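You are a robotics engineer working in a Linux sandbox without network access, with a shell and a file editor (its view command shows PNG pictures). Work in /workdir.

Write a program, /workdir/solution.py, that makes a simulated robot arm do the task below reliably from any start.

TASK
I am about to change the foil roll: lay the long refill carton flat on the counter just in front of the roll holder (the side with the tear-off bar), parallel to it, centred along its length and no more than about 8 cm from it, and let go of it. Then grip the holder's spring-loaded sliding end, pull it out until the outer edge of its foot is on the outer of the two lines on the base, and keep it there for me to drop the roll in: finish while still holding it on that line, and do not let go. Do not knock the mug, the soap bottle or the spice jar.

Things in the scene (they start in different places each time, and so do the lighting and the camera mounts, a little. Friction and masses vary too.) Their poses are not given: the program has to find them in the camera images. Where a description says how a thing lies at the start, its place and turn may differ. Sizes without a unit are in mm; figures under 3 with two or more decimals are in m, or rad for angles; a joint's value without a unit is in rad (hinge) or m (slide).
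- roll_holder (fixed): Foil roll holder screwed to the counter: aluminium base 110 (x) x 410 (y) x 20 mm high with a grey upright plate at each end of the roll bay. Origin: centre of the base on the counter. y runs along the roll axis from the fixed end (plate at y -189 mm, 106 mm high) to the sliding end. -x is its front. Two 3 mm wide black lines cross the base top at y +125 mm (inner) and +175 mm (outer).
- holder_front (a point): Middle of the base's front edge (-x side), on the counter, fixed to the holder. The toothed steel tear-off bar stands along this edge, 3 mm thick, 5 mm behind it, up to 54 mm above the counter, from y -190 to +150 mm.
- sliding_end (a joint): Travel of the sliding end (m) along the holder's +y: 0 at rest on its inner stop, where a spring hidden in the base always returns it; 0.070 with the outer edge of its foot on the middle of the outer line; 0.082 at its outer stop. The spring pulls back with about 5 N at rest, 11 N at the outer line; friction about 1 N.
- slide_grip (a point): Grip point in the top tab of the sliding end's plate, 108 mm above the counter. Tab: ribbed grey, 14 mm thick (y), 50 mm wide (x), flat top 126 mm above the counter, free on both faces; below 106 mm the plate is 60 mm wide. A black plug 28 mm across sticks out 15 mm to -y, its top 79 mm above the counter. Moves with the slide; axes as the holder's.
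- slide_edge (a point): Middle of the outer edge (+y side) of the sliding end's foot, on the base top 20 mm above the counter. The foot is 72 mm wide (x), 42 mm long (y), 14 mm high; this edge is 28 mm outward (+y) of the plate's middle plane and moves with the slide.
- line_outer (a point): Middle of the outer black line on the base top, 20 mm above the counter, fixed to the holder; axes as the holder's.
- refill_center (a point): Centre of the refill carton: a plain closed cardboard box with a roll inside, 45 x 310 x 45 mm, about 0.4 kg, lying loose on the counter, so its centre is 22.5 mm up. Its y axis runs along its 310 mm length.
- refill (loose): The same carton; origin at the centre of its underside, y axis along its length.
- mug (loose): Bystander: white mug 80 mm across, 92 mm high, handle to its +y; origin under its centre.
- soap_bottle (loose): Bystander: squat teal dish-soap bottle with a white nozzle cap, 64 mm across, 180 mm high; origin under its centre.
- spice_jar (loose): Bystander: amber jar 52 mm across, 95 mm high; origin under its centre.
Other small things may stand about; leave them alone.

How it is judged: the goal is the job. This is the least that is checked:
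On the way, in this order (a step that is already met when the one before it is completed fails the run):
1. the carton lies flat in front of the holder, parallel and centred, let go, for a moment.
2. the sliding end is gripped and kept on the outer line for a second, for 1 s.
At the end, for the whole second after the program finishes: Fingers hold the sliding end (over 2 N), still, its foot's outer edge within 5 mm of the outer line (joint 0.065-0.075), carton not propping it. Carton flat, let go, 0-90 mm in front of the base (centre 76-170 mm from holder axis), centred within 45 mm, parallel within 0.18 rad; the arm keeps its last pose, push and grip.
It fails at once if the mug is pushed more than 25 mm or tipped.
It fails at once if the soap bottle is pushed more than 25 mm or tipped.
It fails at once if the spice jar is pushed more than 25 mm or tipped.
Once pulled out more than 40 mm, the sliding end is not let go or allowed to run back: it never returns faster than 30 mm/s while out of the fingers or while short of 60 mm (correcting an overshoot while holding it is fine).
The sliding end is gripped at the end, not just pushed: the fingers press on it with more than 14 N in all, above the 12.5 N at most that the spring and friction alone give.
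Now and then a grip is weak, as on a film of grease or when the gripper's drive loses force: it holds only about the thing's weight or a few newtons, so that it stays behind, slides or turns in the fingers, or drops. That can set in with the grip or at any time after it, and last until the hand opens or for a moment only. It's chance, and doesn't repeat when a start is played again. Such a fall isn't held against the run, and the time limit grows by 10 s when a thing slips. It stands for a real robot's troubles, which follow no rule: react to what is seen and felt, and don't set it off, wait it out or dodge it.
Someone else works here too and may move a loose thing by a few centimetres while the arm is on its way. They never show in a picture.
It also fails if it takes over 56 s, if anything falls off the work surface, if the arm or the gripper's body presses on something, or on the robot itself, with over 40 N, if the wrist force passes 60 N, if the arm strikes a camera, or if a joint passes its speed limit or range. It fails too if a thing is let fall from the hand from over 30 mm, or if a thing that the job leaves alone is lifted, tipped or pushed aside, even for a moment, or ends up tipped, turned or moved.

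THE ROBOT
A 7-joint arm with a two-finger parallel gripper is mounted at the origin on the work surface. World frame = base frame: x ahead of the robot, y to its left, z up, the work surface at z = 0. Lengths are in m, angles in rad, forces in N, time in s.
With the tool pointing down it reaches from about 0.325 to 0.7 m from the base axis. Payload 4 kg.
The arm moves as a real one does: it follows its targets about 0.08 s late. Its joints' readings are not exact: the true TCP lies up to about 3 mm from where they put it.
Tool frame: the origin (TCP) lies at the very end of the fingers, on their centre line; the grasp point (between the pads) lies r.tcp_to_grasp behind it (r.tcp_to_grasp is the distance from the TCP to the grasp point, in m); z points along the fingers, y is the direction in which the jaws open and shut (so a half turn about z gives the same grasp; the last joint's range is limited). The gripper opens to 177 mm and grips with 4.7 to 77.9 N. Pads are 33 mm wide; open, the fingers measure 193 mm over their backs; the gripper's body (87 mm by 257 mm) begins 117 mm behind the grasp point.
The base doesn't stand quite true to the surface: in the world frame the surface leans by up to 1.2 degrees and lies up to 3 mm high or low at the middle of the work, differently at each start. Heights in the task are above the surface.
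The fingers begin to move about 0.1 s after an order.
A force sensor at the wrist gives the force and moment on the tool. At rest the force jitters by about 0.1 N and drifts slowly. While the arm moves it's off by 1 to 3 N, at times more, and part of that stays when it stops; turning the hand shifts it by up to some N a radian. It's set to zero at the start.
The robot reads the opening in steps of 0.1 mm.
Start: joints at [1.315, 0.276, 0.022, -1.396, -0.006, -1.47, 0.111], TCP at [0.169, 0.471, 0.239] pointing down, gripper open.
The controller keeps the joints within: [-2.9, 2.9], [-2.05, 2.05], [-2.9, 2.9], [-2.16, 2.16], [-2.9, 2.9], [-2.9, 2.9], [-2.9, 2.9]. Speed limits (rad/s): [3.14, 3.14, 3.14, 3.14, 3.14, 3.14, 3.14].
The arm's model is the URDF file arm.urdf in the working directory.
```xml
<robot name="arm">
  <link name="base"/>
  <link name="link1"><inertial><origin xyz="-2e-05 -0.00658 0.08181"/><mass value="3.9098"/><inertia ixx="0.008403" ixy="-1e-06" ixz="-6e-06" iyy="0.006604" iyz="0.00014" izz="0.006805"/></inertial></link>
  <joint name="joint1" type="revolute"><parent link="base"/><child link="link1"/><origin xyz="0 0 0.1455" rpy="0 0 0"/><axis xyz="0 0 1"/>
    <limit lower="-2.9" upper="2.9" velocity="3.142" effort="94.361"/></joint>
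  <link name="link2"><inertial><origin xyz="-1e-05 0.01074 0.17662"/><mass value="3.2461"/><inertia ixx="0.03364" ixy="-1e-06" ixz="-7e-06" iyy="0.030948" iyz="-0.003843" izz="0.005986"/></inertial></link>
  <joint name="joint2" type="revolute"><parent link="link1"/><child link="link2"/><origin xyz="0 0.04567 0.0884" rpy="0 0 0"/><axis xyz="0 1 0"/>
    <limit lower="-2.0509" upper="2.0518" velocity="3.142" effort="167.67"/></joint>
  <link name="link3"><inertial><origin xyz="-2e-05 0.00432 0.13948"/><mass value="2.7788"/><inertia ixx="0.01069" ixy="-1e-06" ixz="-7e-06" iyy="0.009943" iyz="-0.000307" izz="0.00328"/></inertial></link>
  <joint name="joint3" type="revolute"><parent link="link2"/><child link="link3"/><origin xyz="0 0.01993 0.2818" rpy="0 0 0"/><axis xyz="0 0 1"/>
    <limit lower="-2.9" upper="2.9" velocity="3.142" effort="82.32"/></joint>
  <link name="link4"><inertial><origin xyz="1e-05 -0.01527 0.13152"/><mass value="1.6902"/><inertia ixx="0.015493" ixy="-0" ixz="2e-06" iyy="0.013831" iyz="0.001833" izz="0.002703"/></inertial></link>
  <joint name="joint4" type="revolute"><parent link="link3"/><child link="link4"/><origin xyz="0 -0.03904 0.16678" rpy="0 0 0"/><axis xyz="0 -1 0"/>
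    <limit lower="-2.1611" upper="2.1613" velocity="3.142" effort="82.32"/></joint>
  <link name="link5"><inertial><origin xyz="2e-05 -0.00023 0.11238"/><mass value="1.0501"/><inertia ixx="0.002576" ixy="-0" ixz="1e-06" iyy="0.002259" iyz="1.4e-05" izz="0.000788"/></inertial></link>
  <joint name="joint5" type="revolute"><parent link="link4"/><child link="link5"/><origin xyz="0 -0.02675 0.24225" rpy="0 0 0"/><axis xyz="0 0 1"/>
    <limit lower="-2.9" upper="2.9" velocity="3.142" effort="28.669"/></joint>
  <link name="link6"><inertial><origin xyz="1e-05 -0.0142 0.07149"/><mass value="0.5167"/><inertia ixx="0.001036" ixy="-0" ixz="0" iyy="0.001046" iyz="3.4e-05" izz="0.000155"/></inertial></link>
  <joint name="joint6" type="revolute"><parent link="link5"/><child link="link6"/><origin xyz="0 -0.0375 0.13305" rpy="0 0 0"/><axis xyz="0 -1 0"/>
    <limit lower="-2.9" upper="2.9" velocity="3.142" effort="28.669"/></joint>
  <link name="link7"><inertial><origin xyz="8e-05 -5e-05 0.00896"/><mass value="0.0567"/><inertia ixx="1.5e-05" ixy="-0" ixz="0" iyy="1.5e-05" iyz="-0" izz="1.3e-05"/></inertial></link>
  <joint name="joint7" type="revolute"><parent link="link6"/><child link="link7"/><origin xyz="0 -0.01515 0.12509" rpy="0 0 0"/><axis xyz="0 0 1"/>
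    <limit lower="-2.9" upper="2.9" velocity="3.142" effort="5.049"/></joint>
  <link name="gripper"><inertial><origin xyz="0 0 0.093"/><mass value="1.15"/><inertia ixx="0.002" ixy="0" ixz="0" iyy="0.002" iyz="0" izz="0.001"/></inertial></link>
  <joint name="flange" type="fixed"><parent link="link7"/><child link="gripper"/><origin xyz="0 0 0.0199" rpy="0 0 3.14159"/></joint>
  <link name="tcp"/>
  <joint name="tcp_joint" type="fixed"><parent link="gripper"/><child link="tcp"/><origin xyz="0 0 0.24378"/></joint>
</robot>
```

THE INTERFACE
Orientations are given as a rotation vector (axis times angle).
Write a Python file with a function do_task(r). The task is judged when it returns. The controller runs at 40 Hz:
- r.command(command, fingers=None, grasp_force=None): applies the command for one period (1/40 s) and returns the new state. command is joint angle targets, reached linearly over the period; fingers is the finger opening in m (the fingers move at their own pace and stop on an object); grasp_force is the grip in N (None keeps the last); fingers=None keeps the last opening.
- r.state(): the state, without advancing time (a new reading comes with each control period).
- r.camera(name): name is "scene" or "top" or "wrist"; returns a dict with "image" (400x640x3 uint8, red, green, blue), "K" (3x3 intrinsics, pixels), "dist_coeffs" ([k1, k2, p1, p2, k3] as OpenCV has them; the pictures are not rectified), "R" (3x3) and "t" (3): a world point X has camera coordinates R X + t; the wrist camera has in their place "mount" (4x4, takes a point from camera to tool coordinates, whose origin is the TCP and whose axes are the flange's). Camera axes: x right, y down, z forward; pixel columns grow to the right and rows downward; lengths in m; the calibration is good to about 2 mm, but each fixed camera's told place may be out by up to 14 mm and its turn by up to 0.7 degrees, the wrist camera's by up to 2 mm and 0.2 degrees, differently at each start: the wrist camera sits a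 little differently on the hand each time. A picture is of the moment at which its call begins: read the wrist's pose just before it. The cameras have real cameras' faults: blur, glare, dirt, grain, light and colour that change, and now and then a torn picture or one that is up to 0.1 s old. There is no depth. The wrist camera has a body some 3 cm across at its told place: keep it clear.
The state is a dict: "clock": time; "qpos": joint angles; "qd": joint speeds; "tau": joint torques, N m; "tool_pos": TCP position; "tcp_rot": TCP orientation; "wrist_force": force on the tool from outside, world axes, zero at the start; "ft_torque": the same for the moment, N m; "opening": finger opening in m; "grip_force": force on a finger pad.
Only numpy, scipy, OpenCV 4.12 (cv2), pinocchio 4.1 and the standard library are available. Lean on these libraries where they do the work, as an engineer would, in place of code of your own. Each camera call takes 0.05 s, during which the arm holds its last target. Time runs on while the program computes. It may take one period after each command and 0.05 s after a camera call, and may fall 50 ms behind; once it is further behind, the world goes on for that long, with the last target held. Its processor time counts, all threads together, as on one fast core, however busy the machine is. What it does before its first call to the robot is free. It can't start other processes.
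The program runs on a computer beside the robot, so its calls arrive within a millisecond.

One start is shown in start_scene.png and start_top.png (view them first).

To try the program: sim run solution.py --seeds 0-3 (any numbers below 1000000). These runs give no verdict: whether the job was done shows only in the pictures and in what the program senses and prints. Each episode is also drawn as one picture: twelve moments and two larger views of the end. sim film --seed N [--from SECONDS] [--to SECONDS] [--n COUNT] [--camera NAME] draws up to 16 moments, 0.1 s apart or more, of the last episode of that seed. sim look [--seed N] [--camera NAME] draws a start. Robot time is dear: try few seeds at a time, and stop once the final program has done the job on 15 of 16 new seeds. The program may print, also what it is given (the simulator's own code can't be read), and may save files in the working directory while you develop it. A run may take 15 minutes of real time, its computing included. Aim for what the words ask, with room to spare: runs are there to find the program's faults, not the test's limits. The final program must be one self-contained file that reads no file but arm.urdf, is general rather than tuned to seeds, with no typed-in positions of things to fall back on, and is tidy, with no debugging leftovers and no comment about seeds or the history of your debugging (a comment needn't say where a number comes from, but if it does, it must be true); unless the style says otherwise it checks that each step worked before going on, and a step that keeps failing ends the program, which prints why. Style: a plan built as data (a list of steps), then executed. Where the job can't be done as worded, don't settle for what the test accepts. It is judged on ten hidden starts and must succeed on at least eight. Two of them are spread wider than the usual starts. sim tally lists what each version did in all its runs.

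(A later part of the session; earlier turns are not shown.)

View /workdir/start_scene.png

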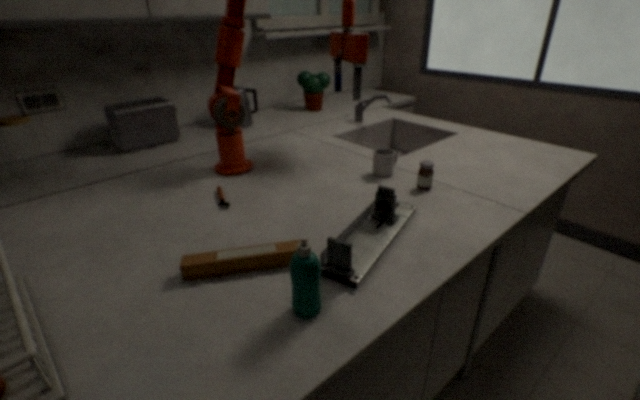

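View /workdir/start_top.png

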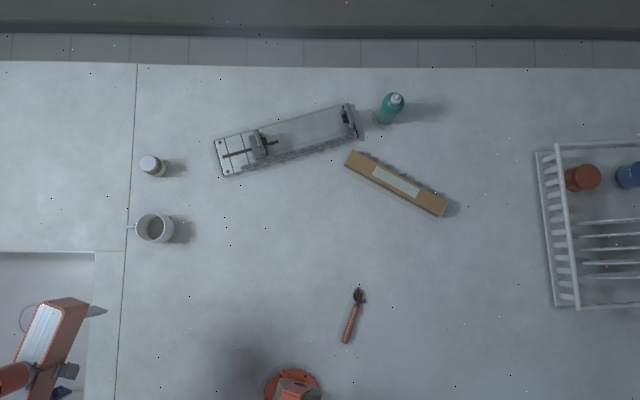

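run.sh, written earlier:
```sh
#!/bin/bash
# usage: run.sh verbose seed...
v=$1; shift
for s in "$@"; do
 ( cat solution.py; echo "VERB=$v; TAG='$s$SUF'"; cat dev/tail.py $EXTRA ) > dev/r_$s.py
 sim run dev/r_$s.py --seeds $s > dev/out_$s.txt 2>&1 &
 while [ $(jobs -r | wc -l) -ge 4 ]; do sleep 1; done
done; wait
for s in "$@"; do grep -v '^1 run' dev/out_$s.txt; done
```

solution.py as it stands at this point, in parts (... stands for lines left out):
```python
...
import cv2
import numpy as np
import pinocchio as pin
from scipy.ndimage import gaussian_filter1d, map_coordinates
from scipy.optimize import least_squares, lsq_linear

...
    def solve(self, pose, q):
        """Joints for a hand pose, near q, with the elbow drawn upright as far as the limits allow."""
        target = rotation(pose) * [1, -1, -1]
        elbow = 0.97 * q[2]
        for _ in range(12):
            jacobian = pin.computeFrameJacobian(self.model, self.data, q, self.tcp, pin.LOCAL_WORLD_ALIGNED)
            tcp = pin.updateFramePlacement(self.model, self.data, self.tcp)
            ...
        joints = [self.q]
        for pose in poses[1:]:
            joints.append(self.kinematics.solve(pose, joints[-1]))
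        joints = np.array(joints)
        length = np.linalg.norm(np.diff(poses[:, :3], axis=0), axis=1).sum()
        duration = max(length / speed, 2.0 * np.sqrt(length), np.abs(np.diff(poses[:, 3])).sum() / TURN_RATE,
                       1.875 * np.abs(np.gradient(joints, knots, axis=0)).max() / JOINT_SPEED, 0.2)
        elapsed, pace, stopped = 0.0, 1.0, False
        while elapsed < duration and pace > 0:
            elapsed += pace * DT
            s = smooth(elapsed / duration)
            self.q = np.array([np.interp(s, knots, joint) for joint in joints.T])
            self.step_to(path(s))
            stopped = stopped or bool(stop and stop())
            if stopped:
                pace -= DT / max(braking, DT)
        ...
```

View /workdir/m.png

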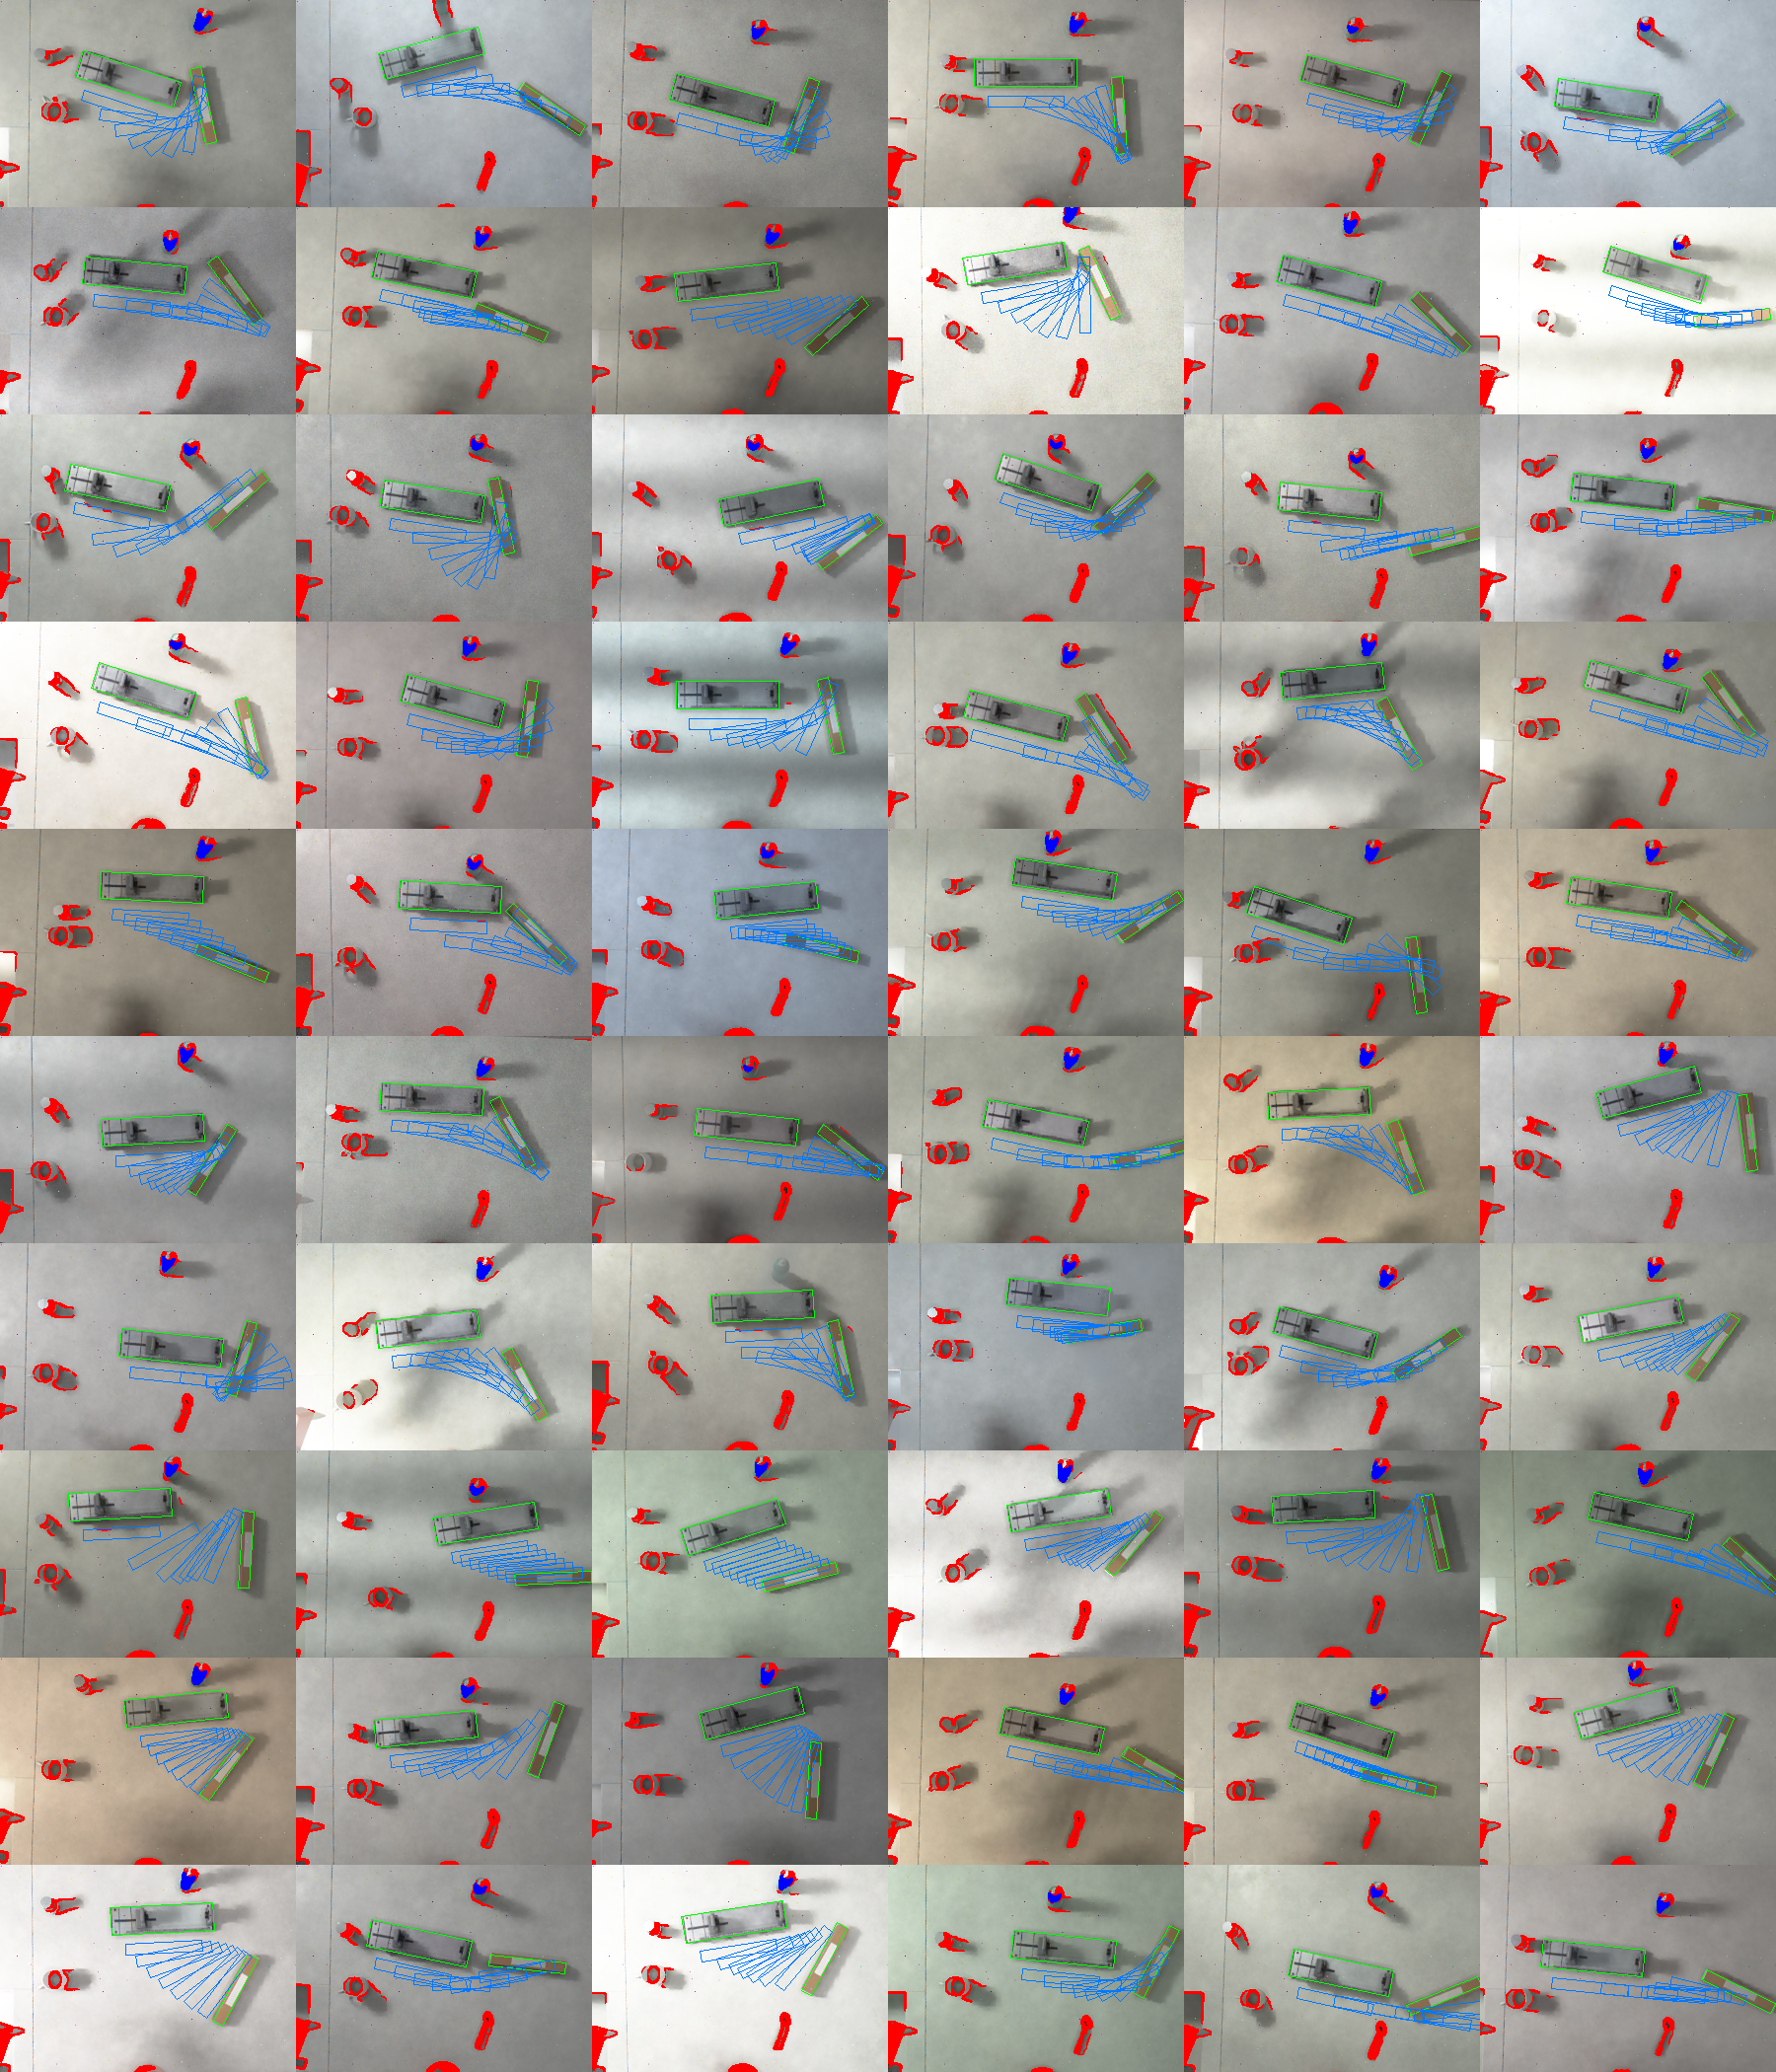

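```bash
cd /workdir; python3 - <<'E'
s=open('solution.py').read()
s=s.replace("        elbow = 0.97 * q[2]\n","        elbow = None\n")
s=s.replace("""                return q
            matrix""","""                return q
            if elbow is None:
                elbow = q[2] * np.exp(-np.linalg.norm(error[:3]) / 0.2)
            matrix""")
s=s.replace("""            self.q = np.array([np.interp(s, knots, joint) for joint in joints.T])
            self.step_to(path(s))
""","""            self.q, self.pose = spline(s), path(s)
            self.tick()
""")
s=s.replace("        joints = np.array(joints)\n","        spline = CubicSpline(knots, joints)\n").replace("np.abs(np.gradient(joints, knots, axis=0)).max()","np.abs(spline(knots, 1)).max()")
s=s.replace("from scipy.ndimage","from scipy.interpolate import CubicSpline\nfrom scipy.ndimage")
open('solution.py','w').write(s)
E
time dev/run.sh 1 0 9
```

```text
seed 0: ran (23.84 s, 0.49 s of it while the program computed)
  peaks (forces smoothed over 0.04 s; joint_speed as a share of its limit): {'wrist_N': 13.65, 'joint_speed': 0.72}
  printed:
      [0.0] survey
      [0.3] measure holder
        fit H [ 0.5856  0.0801  0.0069 -0.2765  0.0207  0.0002] d [ 0.6 -3.9  6.9  2.8] 1.0
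      [2.4] find carton
        fit C [ 0.4833 -0.2259 -0.0003 -1.3356  0.0207  0.0002] d [ -1.3   1.   -0.9 -26.6] 0.99
      [4.1] grip carton
        fit C [ 0.4822 -0.2279  0.0003 -1.3385  0.0207  0.0002] d [-1.1 -2.   0.6 -2.9] 0.99
      [7.0] lift carton
        fit C [ 0.4822 -0.2286  0.0247 -1.3405  0.0207  0.0002] d [ 0.  -0.3  0.4 -2. ] 1.0
      [7.8] carry carton
        fit C [ 0.472   0.1118  0.0348 -3.4179  0.0207  0.0002] d [-0.7  0.1  3.2  0.1] 1.0
      [10.9] set down carton
      [13.9] check carton
        fit C [ 0.4679  0.1106  0.0041 -3.4107  0.0207  0.0002] d [-4.7 -1.4 -3.5 -7.3] 0.98
    carton: 44 mm in front, -3 mm off centre, 0.007 rad off parallel
      [15.6] grip tab
        fit H [ 0.5864  0.0785  0.0065 -0.2777  0.0213  0.0003] d [ 0.8 -1.6 -0.4 -1.2] 1.0
      [18.3] pull slide
      [21.0] hold slide
    Done after 22.5 s: the sliding end is held on the outer line
seed 0 drawn, picture: /workdir/pics/film_4_0.png
seed 9: ran (28.27 s, 0.57 s of it while the program computed)
  peaks (forces smoothed over 0.04 s; joint_speed as a share of its limit): {'wrist_N': 11.27, 'joint_speed': 0.67}; upsets: ['refill was moved 22 mm at 5.0 s']
  printed:
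      [0.0] survey
      [0.3] measure holder
        fit H [0.6924 0.0908 0.0003 0.1799 0.0026 0.0096] d [ 1.4 -0.2  0.3  5.4] 1.0
      [2.9] find carton
        fit C [ 0.6095 -0.2594 -0.0004 -1.132   0.0026  0.0096] d [ 2.1  0.8 -0.6 19.9] 0.97
      [4.6] grip carton
        fit C [ 0.6267 -0.254   0.0003 -1.1354  0.0026  0.0096] d [17.2  5.3  0.8 -3.4] 0.0
    5.9 s: 'grip carton' failed: the carton is no longer where it was seen
      [5.9] find carton
        fit C [ 0.5912 -0.2701  0.0004 -1.1317  0.0026  0.0096] d [ 1.7  1.2  0.1 20.2] 0.95
      [7.5] grip carton
        fit C [ 0.5891 -0.2716  0.0014 -1.1353  0.0026  0.0096] d [-2.1 -1.5  1.  -3.5] 0.95
      [10.4] lift carton
        fit C [ 0.5894 -0.2727  0.0258 -1.1383  0.0026  0.0096] d [ 0.  -1.   0.4 -3. ] 1.0
      [11.3] carry carton
        fit C [ 0.5761  0.0688  0.0271 -2.9626  0.0026  0.0096] d [-1.  -1.   1.7 -0.9] 1.0
      [15.5] set down carton
      [18.3] check carton
        fit C [ 0.5749  0.0662 -0.0025 -2.9577  0.0026  0.0096] d [ -6.1  -2.8  -3.8 -25.5] 0.94
    carton: 43 mm in front, -3 mm off centre, 0.004 rad off parallel
      [20.1] grip tab
        fit H [ 0.6932  0.089  -0.0001  0.1775  0.0025  0.0102] d [ 0.8 -1.8 -0.4 -2.5] 0.98
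      [22.7] pull slide
      [25.5] hold slide
    Done after 27.0 s: the sliding end is held on the outer line
seed 9 drawn, picture: /workdir/pics/film_5_9.png

real	0m28.639s
user	0m0.070s
sys	0m0.022s
```

View /workdir/pics/film_4_0.png

```bash
cd /workdir; cat > dev/show.py <<'E'
import sys,pickle,numpy as np
sys.path.insert(0,'.')
from solution import *
L=pickle.load(open(f'dev/log_{sys.argv[1]}.pkl','rb'));T=L['ticks'];h=L['holder']
t0,t1,k=float(sys.argv[2]),float(sys.argv[3]),int(sys.argv[4])
print('t | pos(holder frame mm) | cmd | F | open grip cmdopen')
for r in T[(T[:,0]>=t0)&(T[:,0]<=t1)][::k]:
    f=lambda a:' '.join(f'{x:6.1f}' for x in a)
    print(f'{r[0]:.2f}',f(1e3*to_local(h,r[1:4])),'|',f(1e3*to_local(h,r[4:7])),'|',f(r[8:11]@rotation(h)),'|',f([r[14]*1e3,r[15],r[16]*1e3]))
E
python3 dev/show.py 0 6 13.2 4; python3 dev/show.py 0 17 22 3
python3 -c "
import pickle,cv2,numpy as np
rows=[]
for s in (0,9):
    V=pickle.load(open(f'dev/log_{s}.pkl','rb'))['views'];w=[v[0][0]['image'][...,::-1] for v in V[-6:]]
    rows+=[np.hstack(w[:3]),np.hstack(w[3:])]
cv2.imwrite('m.png',np.vstack(rows))"
```

View /workdir/m.png

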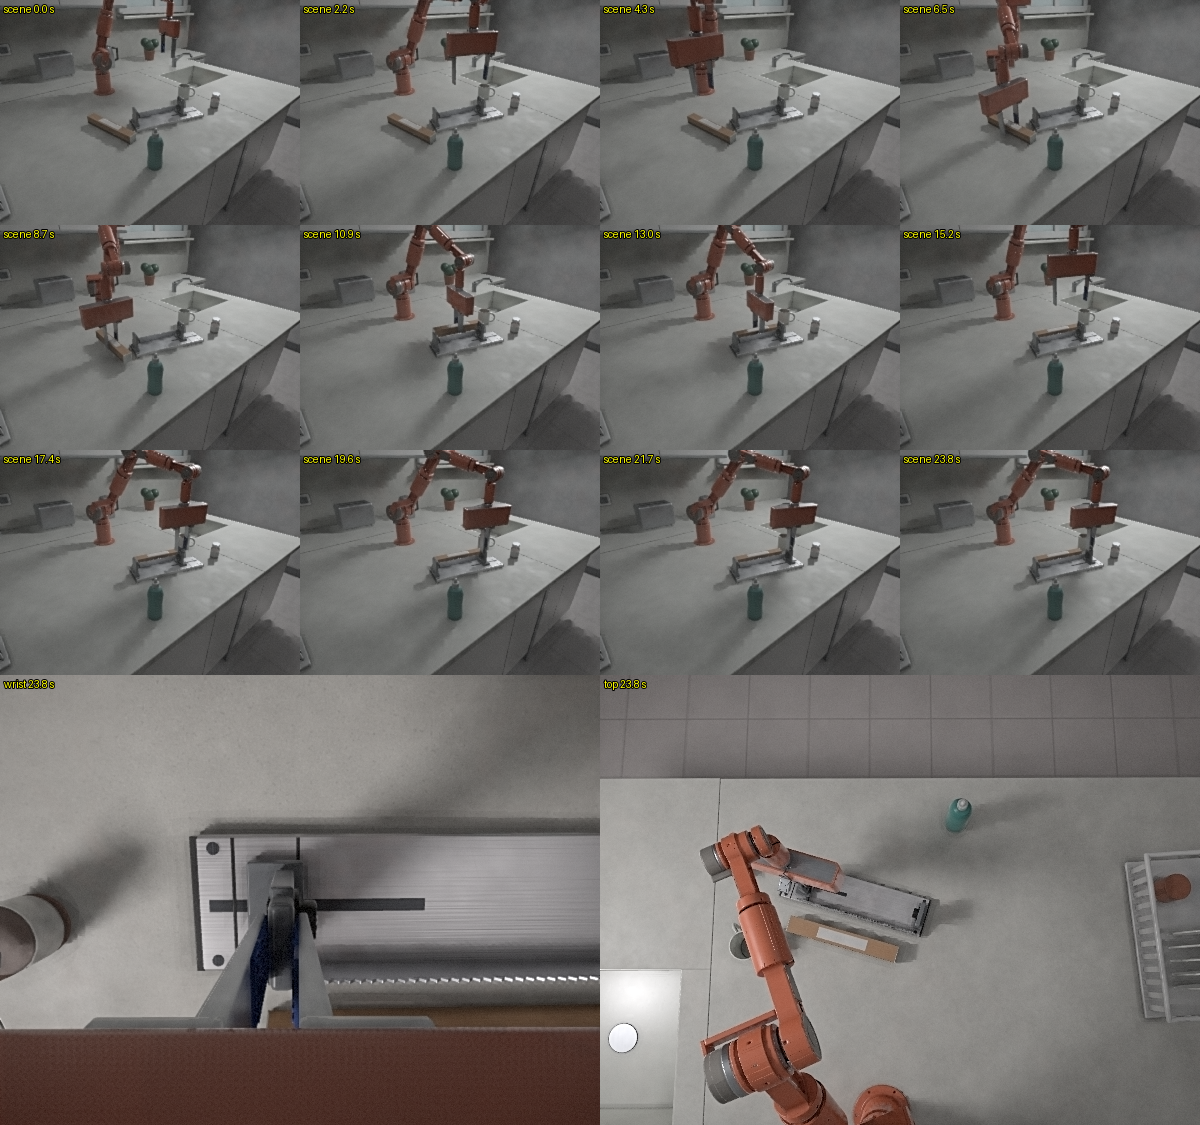

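```text
t | pos(holder frame mm) | cmd | F | open grip cmdopen
6.01  -16.1 -323.0   43.9 |  -16.3 -323.3   38.0 |    0.5    0.6    1.0 |   85.1    0.0   85.0
6.11  -16.3 -323.1   34.7 |  -16.2 -323.3   28.7 |    0.6    0.2    0.3 |   85.1    0.0   85.0
6.21  -16.4 -323.3   25.5 |  -16.2 -323.3   20.3 |   -0.2   -0.8    0.4 |   85.1    0.0   85.0
6.31  -16.5 -323.5   17.7 |  -16.2 -323.3   14.0 |   -0.3   -1.1   -0.3 |   85.1    0.0   85.0
6.41  -16.5 -323.6   12.3 |  -16.2 -323.3   10.4 |    0.3   -0.2   -0.4 |   85.1    0.0   85.0
6.51  -16.4 -323.6    9.7 |  -16.2 -323.3    9.3 |   -0.2   -0.6   -0.3 |   85.1    0.0   85.0
6.61  -16.3 -323.7    9.2 |  -16.2 -323.3    9.2 |    0.4   -0.1   -0.1 |   85.1    0.0    0.0
6.71  -16.2 -323.7    9.2 |  -16.2 -323.3    9.2 |    0.3   -0.1    0.1 |   80.7    0.0    0.0
6.81  -16.2 -323.7    9.3 |  -16.2 -323.3    9.2 |    0.5   -0.3    0.0 |   63.3    0.0    0.0
6.91  -16.2 -323.7    9.3 |  -16.2 -323.3    9.2 |   -0.0   -0.5   -1.3 |   44.7   44.1    0.0
7.01  -16.2 -323.7    9.3 |  -16.2 -323.3    9.2 |    0.2   -0.0    0.3 |   44.7   45.0    0.0
7.11  -16.2 -323.7    9.3 |  -16.2 -323.3   12.0 |    0.0   -0.3    0.2 |   44.7   45.0    0.0
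7.21  -19.2 -323.2   10.3 |  -16.2 -323.3   19.8 |   -0.2    0.2   -3.9 |   44.7   45.0    0.0
7.31  -21.3 -322.8   18.8 |  -16.2 -323.3   28.5 |   -0.0    0.3   -3.1 |   44.7   45.0    0.0
7.41  -17.0 -322.8   28.4 |  -16.2 -323.3   32.9 |   -0.3    0.6   -1.5 |   44.7   45.0    0.0
7.51  -16.1 -322.8   32.2 |  -16.2 -323.3   33.2 |    0.3   -0.1   -2.5 |   44.7   45.0    0.0
7.61  -16.7 -322.7   32.4 |  -16.2 -323.3   33.2 |    0.5   -0.1   -3.0 |   44.7   45.0    0.0
7.92  -16.3 -323.0   33.0 |  -16.3 -323.3   33.2 |    0.4    0.3   -2.8 |   44.7   45.0    0.0
8.02  -16.3 -323.0   33.1 |  -16.5 -323.1   33.2 |    0.5   -0.2   -3.0 |   44.7   45.0    0.0
8.12  -16.1 -322.9   33.7 |  -17.6 -322.5   33.2 |    0.2    0.0   -2.9 |   44.7   45.0    0.0
8.22  -16.8 -322.4   34.6 |  -20.2 -321.0   33.3 |    0.2   -0.2   -2.2 |   44.7   45.0    0.0
8.32  -20.5 -320.4   34.1 |  -24.5 -318.5   33.3 |    0.6   -1.0   -2.7 |   44.7   45.0    0.0
8.42  -25.5 -317.1   34.0 |  -30.8 -314.9   33.4 |    0.4   -0.7   -2.3 |   44.7   45.0    0.0
8.52  -32.3 -312.8   34.1 |  -39.2 -310.0   33.4 |   -0.2    0.7   -2.8 |   44.7   45.0    0.0
8.62  -41.4 -307.8   34.3 |  -49.7 -303.7   33.5 |    1.7   -2.3   -3.8 |   44.7   45.0    0.0
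8.72  -52.4 -301.1   34.5 |  -61.9 -296.0   33.6 |    1.2   -0.9   -0.9 |   44.7   45.0    0.0
8.82  -65.1 -292.9   34.7 |  -75.5 -286.7   33.8 |    1.0   -0.2   -4.6 |   44.7   45.0    0.0
8.92  -78.9 -283.1   34.9 |  -89.8 -275.7   33.9 |   -0.2   -0.8   -1.5 |   44.7   45.0    0.0
9.02  -93.3 -271.4   35.2 | -104.2 -262.6   34.0 |    0.5   -1.2   -1.5 |   44.7   45.0    0.0
9.12 -107.4 -257.8   35.4 | -117.7 -247.3   34.1 |   -0.5   -2.4   -1.6 |   44.7   45.0    0.0
9.22 -120.6 -241.9   35.6 | -129.7 -229.6   34.2 |    0.1   -3.4   -4.6 |   44.7   45.0    0.0
9.32 -133.0 -223.5   35.7 | -139.2 -209.4   34.2 |    0.7   -1.5   -3.7 |   44.7   45.0    0.0
9.42 -141.9 -202.7   35.8 | -146.0 -186.9   34.2 |    0.2   -1.3   -0.8 |   44.7   45.0    0.0
9.52 -147.6 -179.6   35.8 | -149.5 -162.4   34.2 |   -1.5   -0.9   -3.6 |   44.7   45.0    0.0
9.62 -150.6 -155.4   35.5 | -150.1 -136.6   34.1 |    2.9   -0.5   -2.2 |   44.7   45.0    0.0
9.72 -150.8 -129.6   35.9 | -148.0 -110.5   34.0 |   -1.5   -2.0   -4.0 |   44.7   45.0    0.0
9.82 -147.7 -103.4   36.1 | -143.9  -85.2   33.9 |    0.5   -0.9   -4.1 |   44.7   45.0    0.0
9.92 -143.2  -78.3   36.0 | -138.6  -61.8   33.8 |   -0.7    0.3   -4.8 |   44.7   45.0    0.0
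10.02 -137.7  -55.6   35.9 | -132.9  -41.4   33.6 |   -0.9    0.9   -4.9 |   44.7   45.0    0.0
10.12 -131.2  -35.8   35.8 | -127.7  -24.8   33.5 |    1.4   -0.4   -4.4 |   44.7   45.0    0.0
10.22 -125.9  -20.2   35.8 | -123.6  -12.5   33.4 |   -1.4    0.0   -2.8 |   44.7   45.0    0.0
10.32 -122.3   -9.4   35.7 | -120.8   -4.5   33.4 |    0.3   -1.3   -2.8 |   44.7   45.0    0.0
10.42 -119.9   -2.8   35.1 | -119.2   -0.3   33.4 |    0.1   -0.2   -2.4 |   44.7   45.0    0.0
10.52 -118.9    0.2   34.4 | -118.7    1.1   33.3 |    0.3   -0.9   -2.8 |   44.7   45.0    0.0
10.62 -118.7    0.9   33.9 | -118.7    1.2   33.3 |    0.3   -1.1   -2.8 |   44.7   45.0    0.0
10.72 -118.7    0.9   33.6 | -118.7    1.2   33.3 |    0.2   -1.1   -2.5 |   44.7   45.0    0.0
10.97 -118.7    1.0   33.4 | -118.7    1.2   32.3 |    0.1   -1.0   -2.7 |   44.7   45.0    0.0
11.07 -118.8    0.9   31.9 | -118.7    1.2   28.3 |    0.4   -1.0   -3.0 |   44.7   45.0    0.0
11.17 -118.1    1.5   28.2 | -118.7    1.2   24.3 |   -1.0   -0.7   -3.1 |   44.7   45.0    0.0
11.27 -117.5    1.8   23.8 | -118.7    1.2   20.8 |   -0.1   -1.1   -2.5 |   44.7   45.0    0.0
11.37 -117.9    1.4   20.2 | -118.7    1.2   18.2 |   -0.1   -1.5   -3.1 |   44.7   45.0    0.0
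11.47 -118.2    1.3   17.7 | -118.7    1.2   16.2 |    0.2   -1.3   -3.6 |   44.7   45.0    0.0
11.57 -118.3    1.2   15.9 | -118.7    1.2   14.8 |   -0.1   -0.9   -2.8 |   44.7   45.0    0.0
11.67 -118.3    1.1   14.6 | -118.7    1.2   13.6 |    0.1   -1.3   -2.5 |   44.7   45.0    0.0
11.77 -118.3    1.0   13.4 | -118.7    1.2   12.4 |    0.2   -1.4   -2.7 |   44.7   45.0    0.0
11.87 -118.4    0.9   12.1 | -118.7    1.2   11.2 |   -0.2   -1.4   -2.7 |   44.7   45.0    0.0
11.97 -118.5    1.1   10.9 | -118.7    1.2   10.0 |    0.3   -1.0   -3.0 |   44.7   45.0    0.0
12.07 -118.6    1.2    9.6 | -118.7    1.2    8.8 |    0.4   -1.1   -2.9 |   44.7   45.0    0.0
12.17 -118.6    1.2    8.4 | -118.7    1.2    7.6 |    0.2   -1.1   -3.1 |   44.7   45.0    0.0
12.27 -118.6    1.2    7.2 | -118.7    1.2    6.4 |   -0.0   -0.9   -2.9 |   44.7   45.0    0.0
12.37 -118.6    1.2    6.0 | -118.7    1.2    5.2 |   -0.1   -1.0   -2.2 |   44.7   45.0    0.0
12.47 -118.5    1.2    5.7 | -118.7    1.2    4.3 |   -1.0   -0.9    6.2 |   44.7   45.0   79.0
12.57 -118.5    1.3    5.5 | -118.7    1.2    4.3 |   -0.1   -0.0    0.6 |   46.2    0.0   79.0
12.67 -118.8    1.0    4.6 | -118.7    1.2    4.3 |   -0.1   -1.2    0.0 |   61.6    0.0   79.0
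12.77 -118.8    1.0    4.4 | -118.7    1.2    4.3 |    0.0   -0.9    0.1 |   76.3    0.0   79.0
12.87 -118.7    1.1    4.4 | -118.7    1.2    4.3 |    0.1   -0.9    0.1 |   78.7    0.0   79.0
12.97 -118.7    1.1    4.3 | -118.7    1.2    4.4 |    0.2   -1.0    0.2 |   79.0    0.0   79.0
13.07 -118.7    1.1    4.3 | -118.7    1.2    8.6 |    0.4   -0.7    0.1 |   79.0    0.0   79.0
13.17 -121.6   -0.6    9.3 | -118.7    1.2   25.1 |   -0.2   -1.4   -1.3 |   79.0    0.0   79.0
t | pos(holder frame mm) | cmd | F | open grip cmdopen
17.02    0.7   78.9  146.8 |   -0.9   78.3  138.2 |    0.4   -0.7    1.2 |   45.0    0.0   45.0
17.09    0.6   78.3  139.4 |   -0.8   78.2  130.2 |    1.2   -0.8    1.3 |   45.0    0.0   45.0
17.17    0.3   78.2  130.6 |   -0.6   78.2  121.8 |    0.3    0.1    1.2 |   45.0    0.0   45.0
17.24    0.1   78.1  121.6 |   -0.4   78.1  113.9 |    0.8   -1.0    0.3 |   45.0    0.0   45.0
17.32   -0.1   78.0  113.4 |   -0.2   78.1  107.2 |    0.1   -0.4   -0.2 |   45.0    0.0   45.0
17.39   -0.1   77.9  106.7 |   -0.1   78.0  102.3 |    0.6   -0.3   -0.7 |   45.0    0.0   45.0
17.47   -0.1   77.9  101.9 |   -0.0   78.0   99.6 |    0.9   -0.4   -0.9 |   45.0    0.0   45.0
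17.54   -0.0   77.9   99.4 |   -0.0   78.0   98.6 |    0.5   -0.0   -0.9 |   45.0    0.0   45.0
17.62    0.1   77.9   98.6 |   -0.0   78.0   98.5 |    0.5   -0.2   -0.4 |   45.0    0.0    0.0
17.69    0.2   78.0   98.6 |   -0.0   78.0   98.5 |    0.5   -0.4   -0.1 |   45.0    0.0    0.0
17.77    0.1   78.0   98.6 |   -0.0   78.0   98.5 |    0.3   -0.5   -0.1 |   36.9    0.0    0.0
17.84    0.1   78.0   98.6 |   -0.0   78.0   98.5 |    0.4   -0.4   -0.1 |   23.3    0.0    0.0
17.92    0.1   76.9   98.6 |   -0.0   78.0   98.5 |    1.7   -1.9   -0.9 |   13.9   10.0    0.0
17.99    0.1   76.9   98.6 |   -0.0   78.0   98.5 |    1.0   -1.4    0.9 |   13.9   35.0    0.0
18.07    0.1   76.8   98.6 |   -0.0   78.0   98.5 |    0.1    0.3    1.0 |   13.9   35.0    0.0
18.14    0.1   76.8   98.6 |   -0.0   78.0   98.5 |    0.6   -0.9    1.0 |   13.9   35.0    0.0
18.22    0.1   76.8   98.6 |   -0.0   78.0   98.5 |    0.9   -1.1    0.8 |   13.9   35.0    0.0
18.29    0.1   76.8   98.6 |   -0.0   78.0   98.5 |    0.9   -0.8    0.8 |   13.9   35.0    0.0
18.37    0.1   76.8   98.6 |   -0.0   78.0   98.5 |    0.8   -0.9    0.9 |   13.9   35.0    0.0
18.44    0.1   76.8   98.6 |   -0.0   78.0   98.5 |    0.9   -0.8    0.8 |   13.9   35.0    0.0
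18.52    0.1   76.8   98.6 |   -0.0   78.0   98.5 |    0.9   -0.9    0.8 |   13.9   35.0    0.0
18.74    0.1   76.8   98.6 |    0.0   78.0   98.5 |    0.8   -0.9    0.9 |   13.9   35.0    0.0
18.82    0.1   76.8   98.6 |   -0.0   78.3   98.5 |    0.8   -0.8    0.8 |   13.9   35.0    0.0
18.89    0.1   76.9   98.6 |   -0.0   78.9   98.5 |    0.9   -1.0    1.6 |   13.9   35.0    0.0
18.97    0.1   76.8   98.5 |    0.0   79.9   98.5 |    0.6   -0.9    4.9 |   13.9   35.0    0.0
19.04    0.1   76.9   98.5 |   -0.0   81.5   98.5 |    1.0   -2.6    4.9 |   13.9   35.0    0.0
19.12    0.1   76.9   98.5 |   -0.0   83.7   98.5 |   -1.6   -4.9    7.0 |   13.9   35.0    0.0
19.19    0.2   76.9   98.5 |    0.0   86.4   98.5 |   -3.3   -5.8    6.9 |   13.9   35.1    0.0
19.27    0.2   78.3   98.5 |    0.0   89.7   98.5 |   -4.5   -7.1    6.8 |   13.9   35.2    0.0
19.34    0.2   81.6   98.5 |   -0.0   93.4   98.5 |   -3.5   -7.4    5.8 |   13.9   35.2    0.0
19.42    0.3   85.2   98.4 |   -0.0   97.6   98.5 |   -3.6   -7.5    6.7 |   13.9   35.2    0.0
19.49    0.3   89.2   98.4 |    0.0  102.1   98.5 |   -3.1   -8.0    7.0 |   13.9   35.2    0.0
19.57    0.3   93.5   98.4 |    0.0  106.9   98.5 |   -3.1   -8.6    6.9 |   13.9   35.2    0.0
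19.64    0.4   98.0   98.3 |    0.0  111.8   98.5 |   -3.8   -8.1    7.0 |   13.9   35.3    0.0
19.72    0.4  102.6   98.3 |    0.0  116.7   98.5 |   -4.2   -9.5    7.2 |   13.9   35.3    0.0
19.79    0.5  107.3   98.2 |    0.0  121.5   98.5 |   -4.0   -9.5    6.7 |   13.9   35.3    0.0
19.87    0.5  111.7   98.2 |    0.0  126.1   98.5 |   -4.0  -11.1    6.2 |   13.9   35.3    0.0
19.94    0.6  116.1   98.2 |    0.0  130.4   98.5 |   -3.9  -10.8    6.9 |   13.9   35.3    0.0
20.02    0.6  120.1   98.1 |    0.0  134.3   98.5 |   -3.8  -10.4    6.4 |   14.1   35.3    0.0
20.09    0.7  123.7   98.1 |    0.0  137.7   98.5 |   -3.2  -10.9    6.7 |   14.1   35.3    0.0
20.17    0.7  126.8   98.1 |    0.0  140.6   98.5 |   -3.6  -11.5    7.2 |   14.1   35.3    0.0
20.24    0.8  129.5   98.0 |    0.0  142.9   98.5 |   -4.4  -11.4    7.0 |   14.1   35.3    0.0
20.32    0.8  131.6   98.0 |    0.0  144.7   98.5 |   -3.7  -11.0    6.9 |   14.1   35.3    0.0
20.39    0.8  133.3   98.0 |    0.0  145.9   98.5 |   -4.0  -11.1    7.2 |   14.1   35.4    0.0
20.47    0.8  134.4   98.0 |   -0.0  146.6   98.5 |   -4.2  -11.5    7.0 |   14.1   35.4    0.0
20.54    0.8  135.0   98.0 |    0.0  146.9   98.5 |   -3.9  -11.3    7.2 |   14.1   35.4    0.0
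20.62    0.8  135.3   98.0 |    0.0  147.0   98.5 |   -3.8  -11.2    6.8 |   14.1   35.4    0.0
20.69    0.8  135.4   98.0 |    0.0  147.0   98.5 |   -3.8  -11.3    7.0 |   14.1   35.4    0.0
20.77    0.8  135.4   98.0 |    0.0  147.0   98.5 |   -3.9  -11.3    6.9 |   14.1   35.4    0.0
20.84    0.8  135.4   98.0 |    0.0  147.0   98.5 |   -3.8  -11.3    6.9 |   14.1   35.4    0.0
21.07    0.8  135.4   98.0 |    0.0  147.0   98.5 |   -3.9  -11.3    6.8 |   14.1   35.4    0.0
21.14    0.8  135.4   98.0 |    0.0  147.0   98.5 |   -4.0  -11.3    6.9 |   14.1   35.4    0.0
21.22    0.8  135.4   98.0 |    0.0  147.0   98.5 |   -3.7  -11.3    6.9 |   14.1   35.4    0.0
21.29    0.8  135.4   98.0 |    0.0  147.0   98.5 |   -3.8  -11.2    6.7 |   14.1   35.4    0.0
21.37    0.8  135.4   98.0 |    0.0  147.0   98.5 |   -3.9  -11.2    6.8 |   14.1   35.4    0.0
21.44    0.8  135.4   98.0 |    0.0  147.0   98.5 |   -4.0  -11.2    7.0 |   14.1   35.4    0.0
21.52    0.8  135.4   98.0 |    0.0  147.0   98.5 |   -3.9  -11.3    7.0 |   14.1   35.4    0.0
21.59    0.8  135.4   98.0 |    0.0  147.0   98.5 |   -3.9  -11.4    6.8 |   14.1   35.4    0.0
21.67    0.8  135.4   98.0 |    0.0  147.0   98.5 |   -3.9  -11.2    6.8 |   14.1   35.4    0.0
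21.74    0.8  135.4   98.0 |    0.0  147.0   98.5 |   -3.9  -11.4    6.9 |   14.1   35.4    0.0
21.82    0.8  135.4   98.0 |    0.0  147.0   98.5 |   -3.9  -11.2    6.9 |   14.1   35.4    0.0
21.89    0.8  135.4   98.0 |    0.0  147.0   98.5 |   -4.0  -11.2    6.7 |   14.1   35.4    0.0
21.97    0.8  135.4   98.0 |    0.0  147.0   98.5 |   -3.8  -11.3    6.9 |   14.1   35.4    0.0
```

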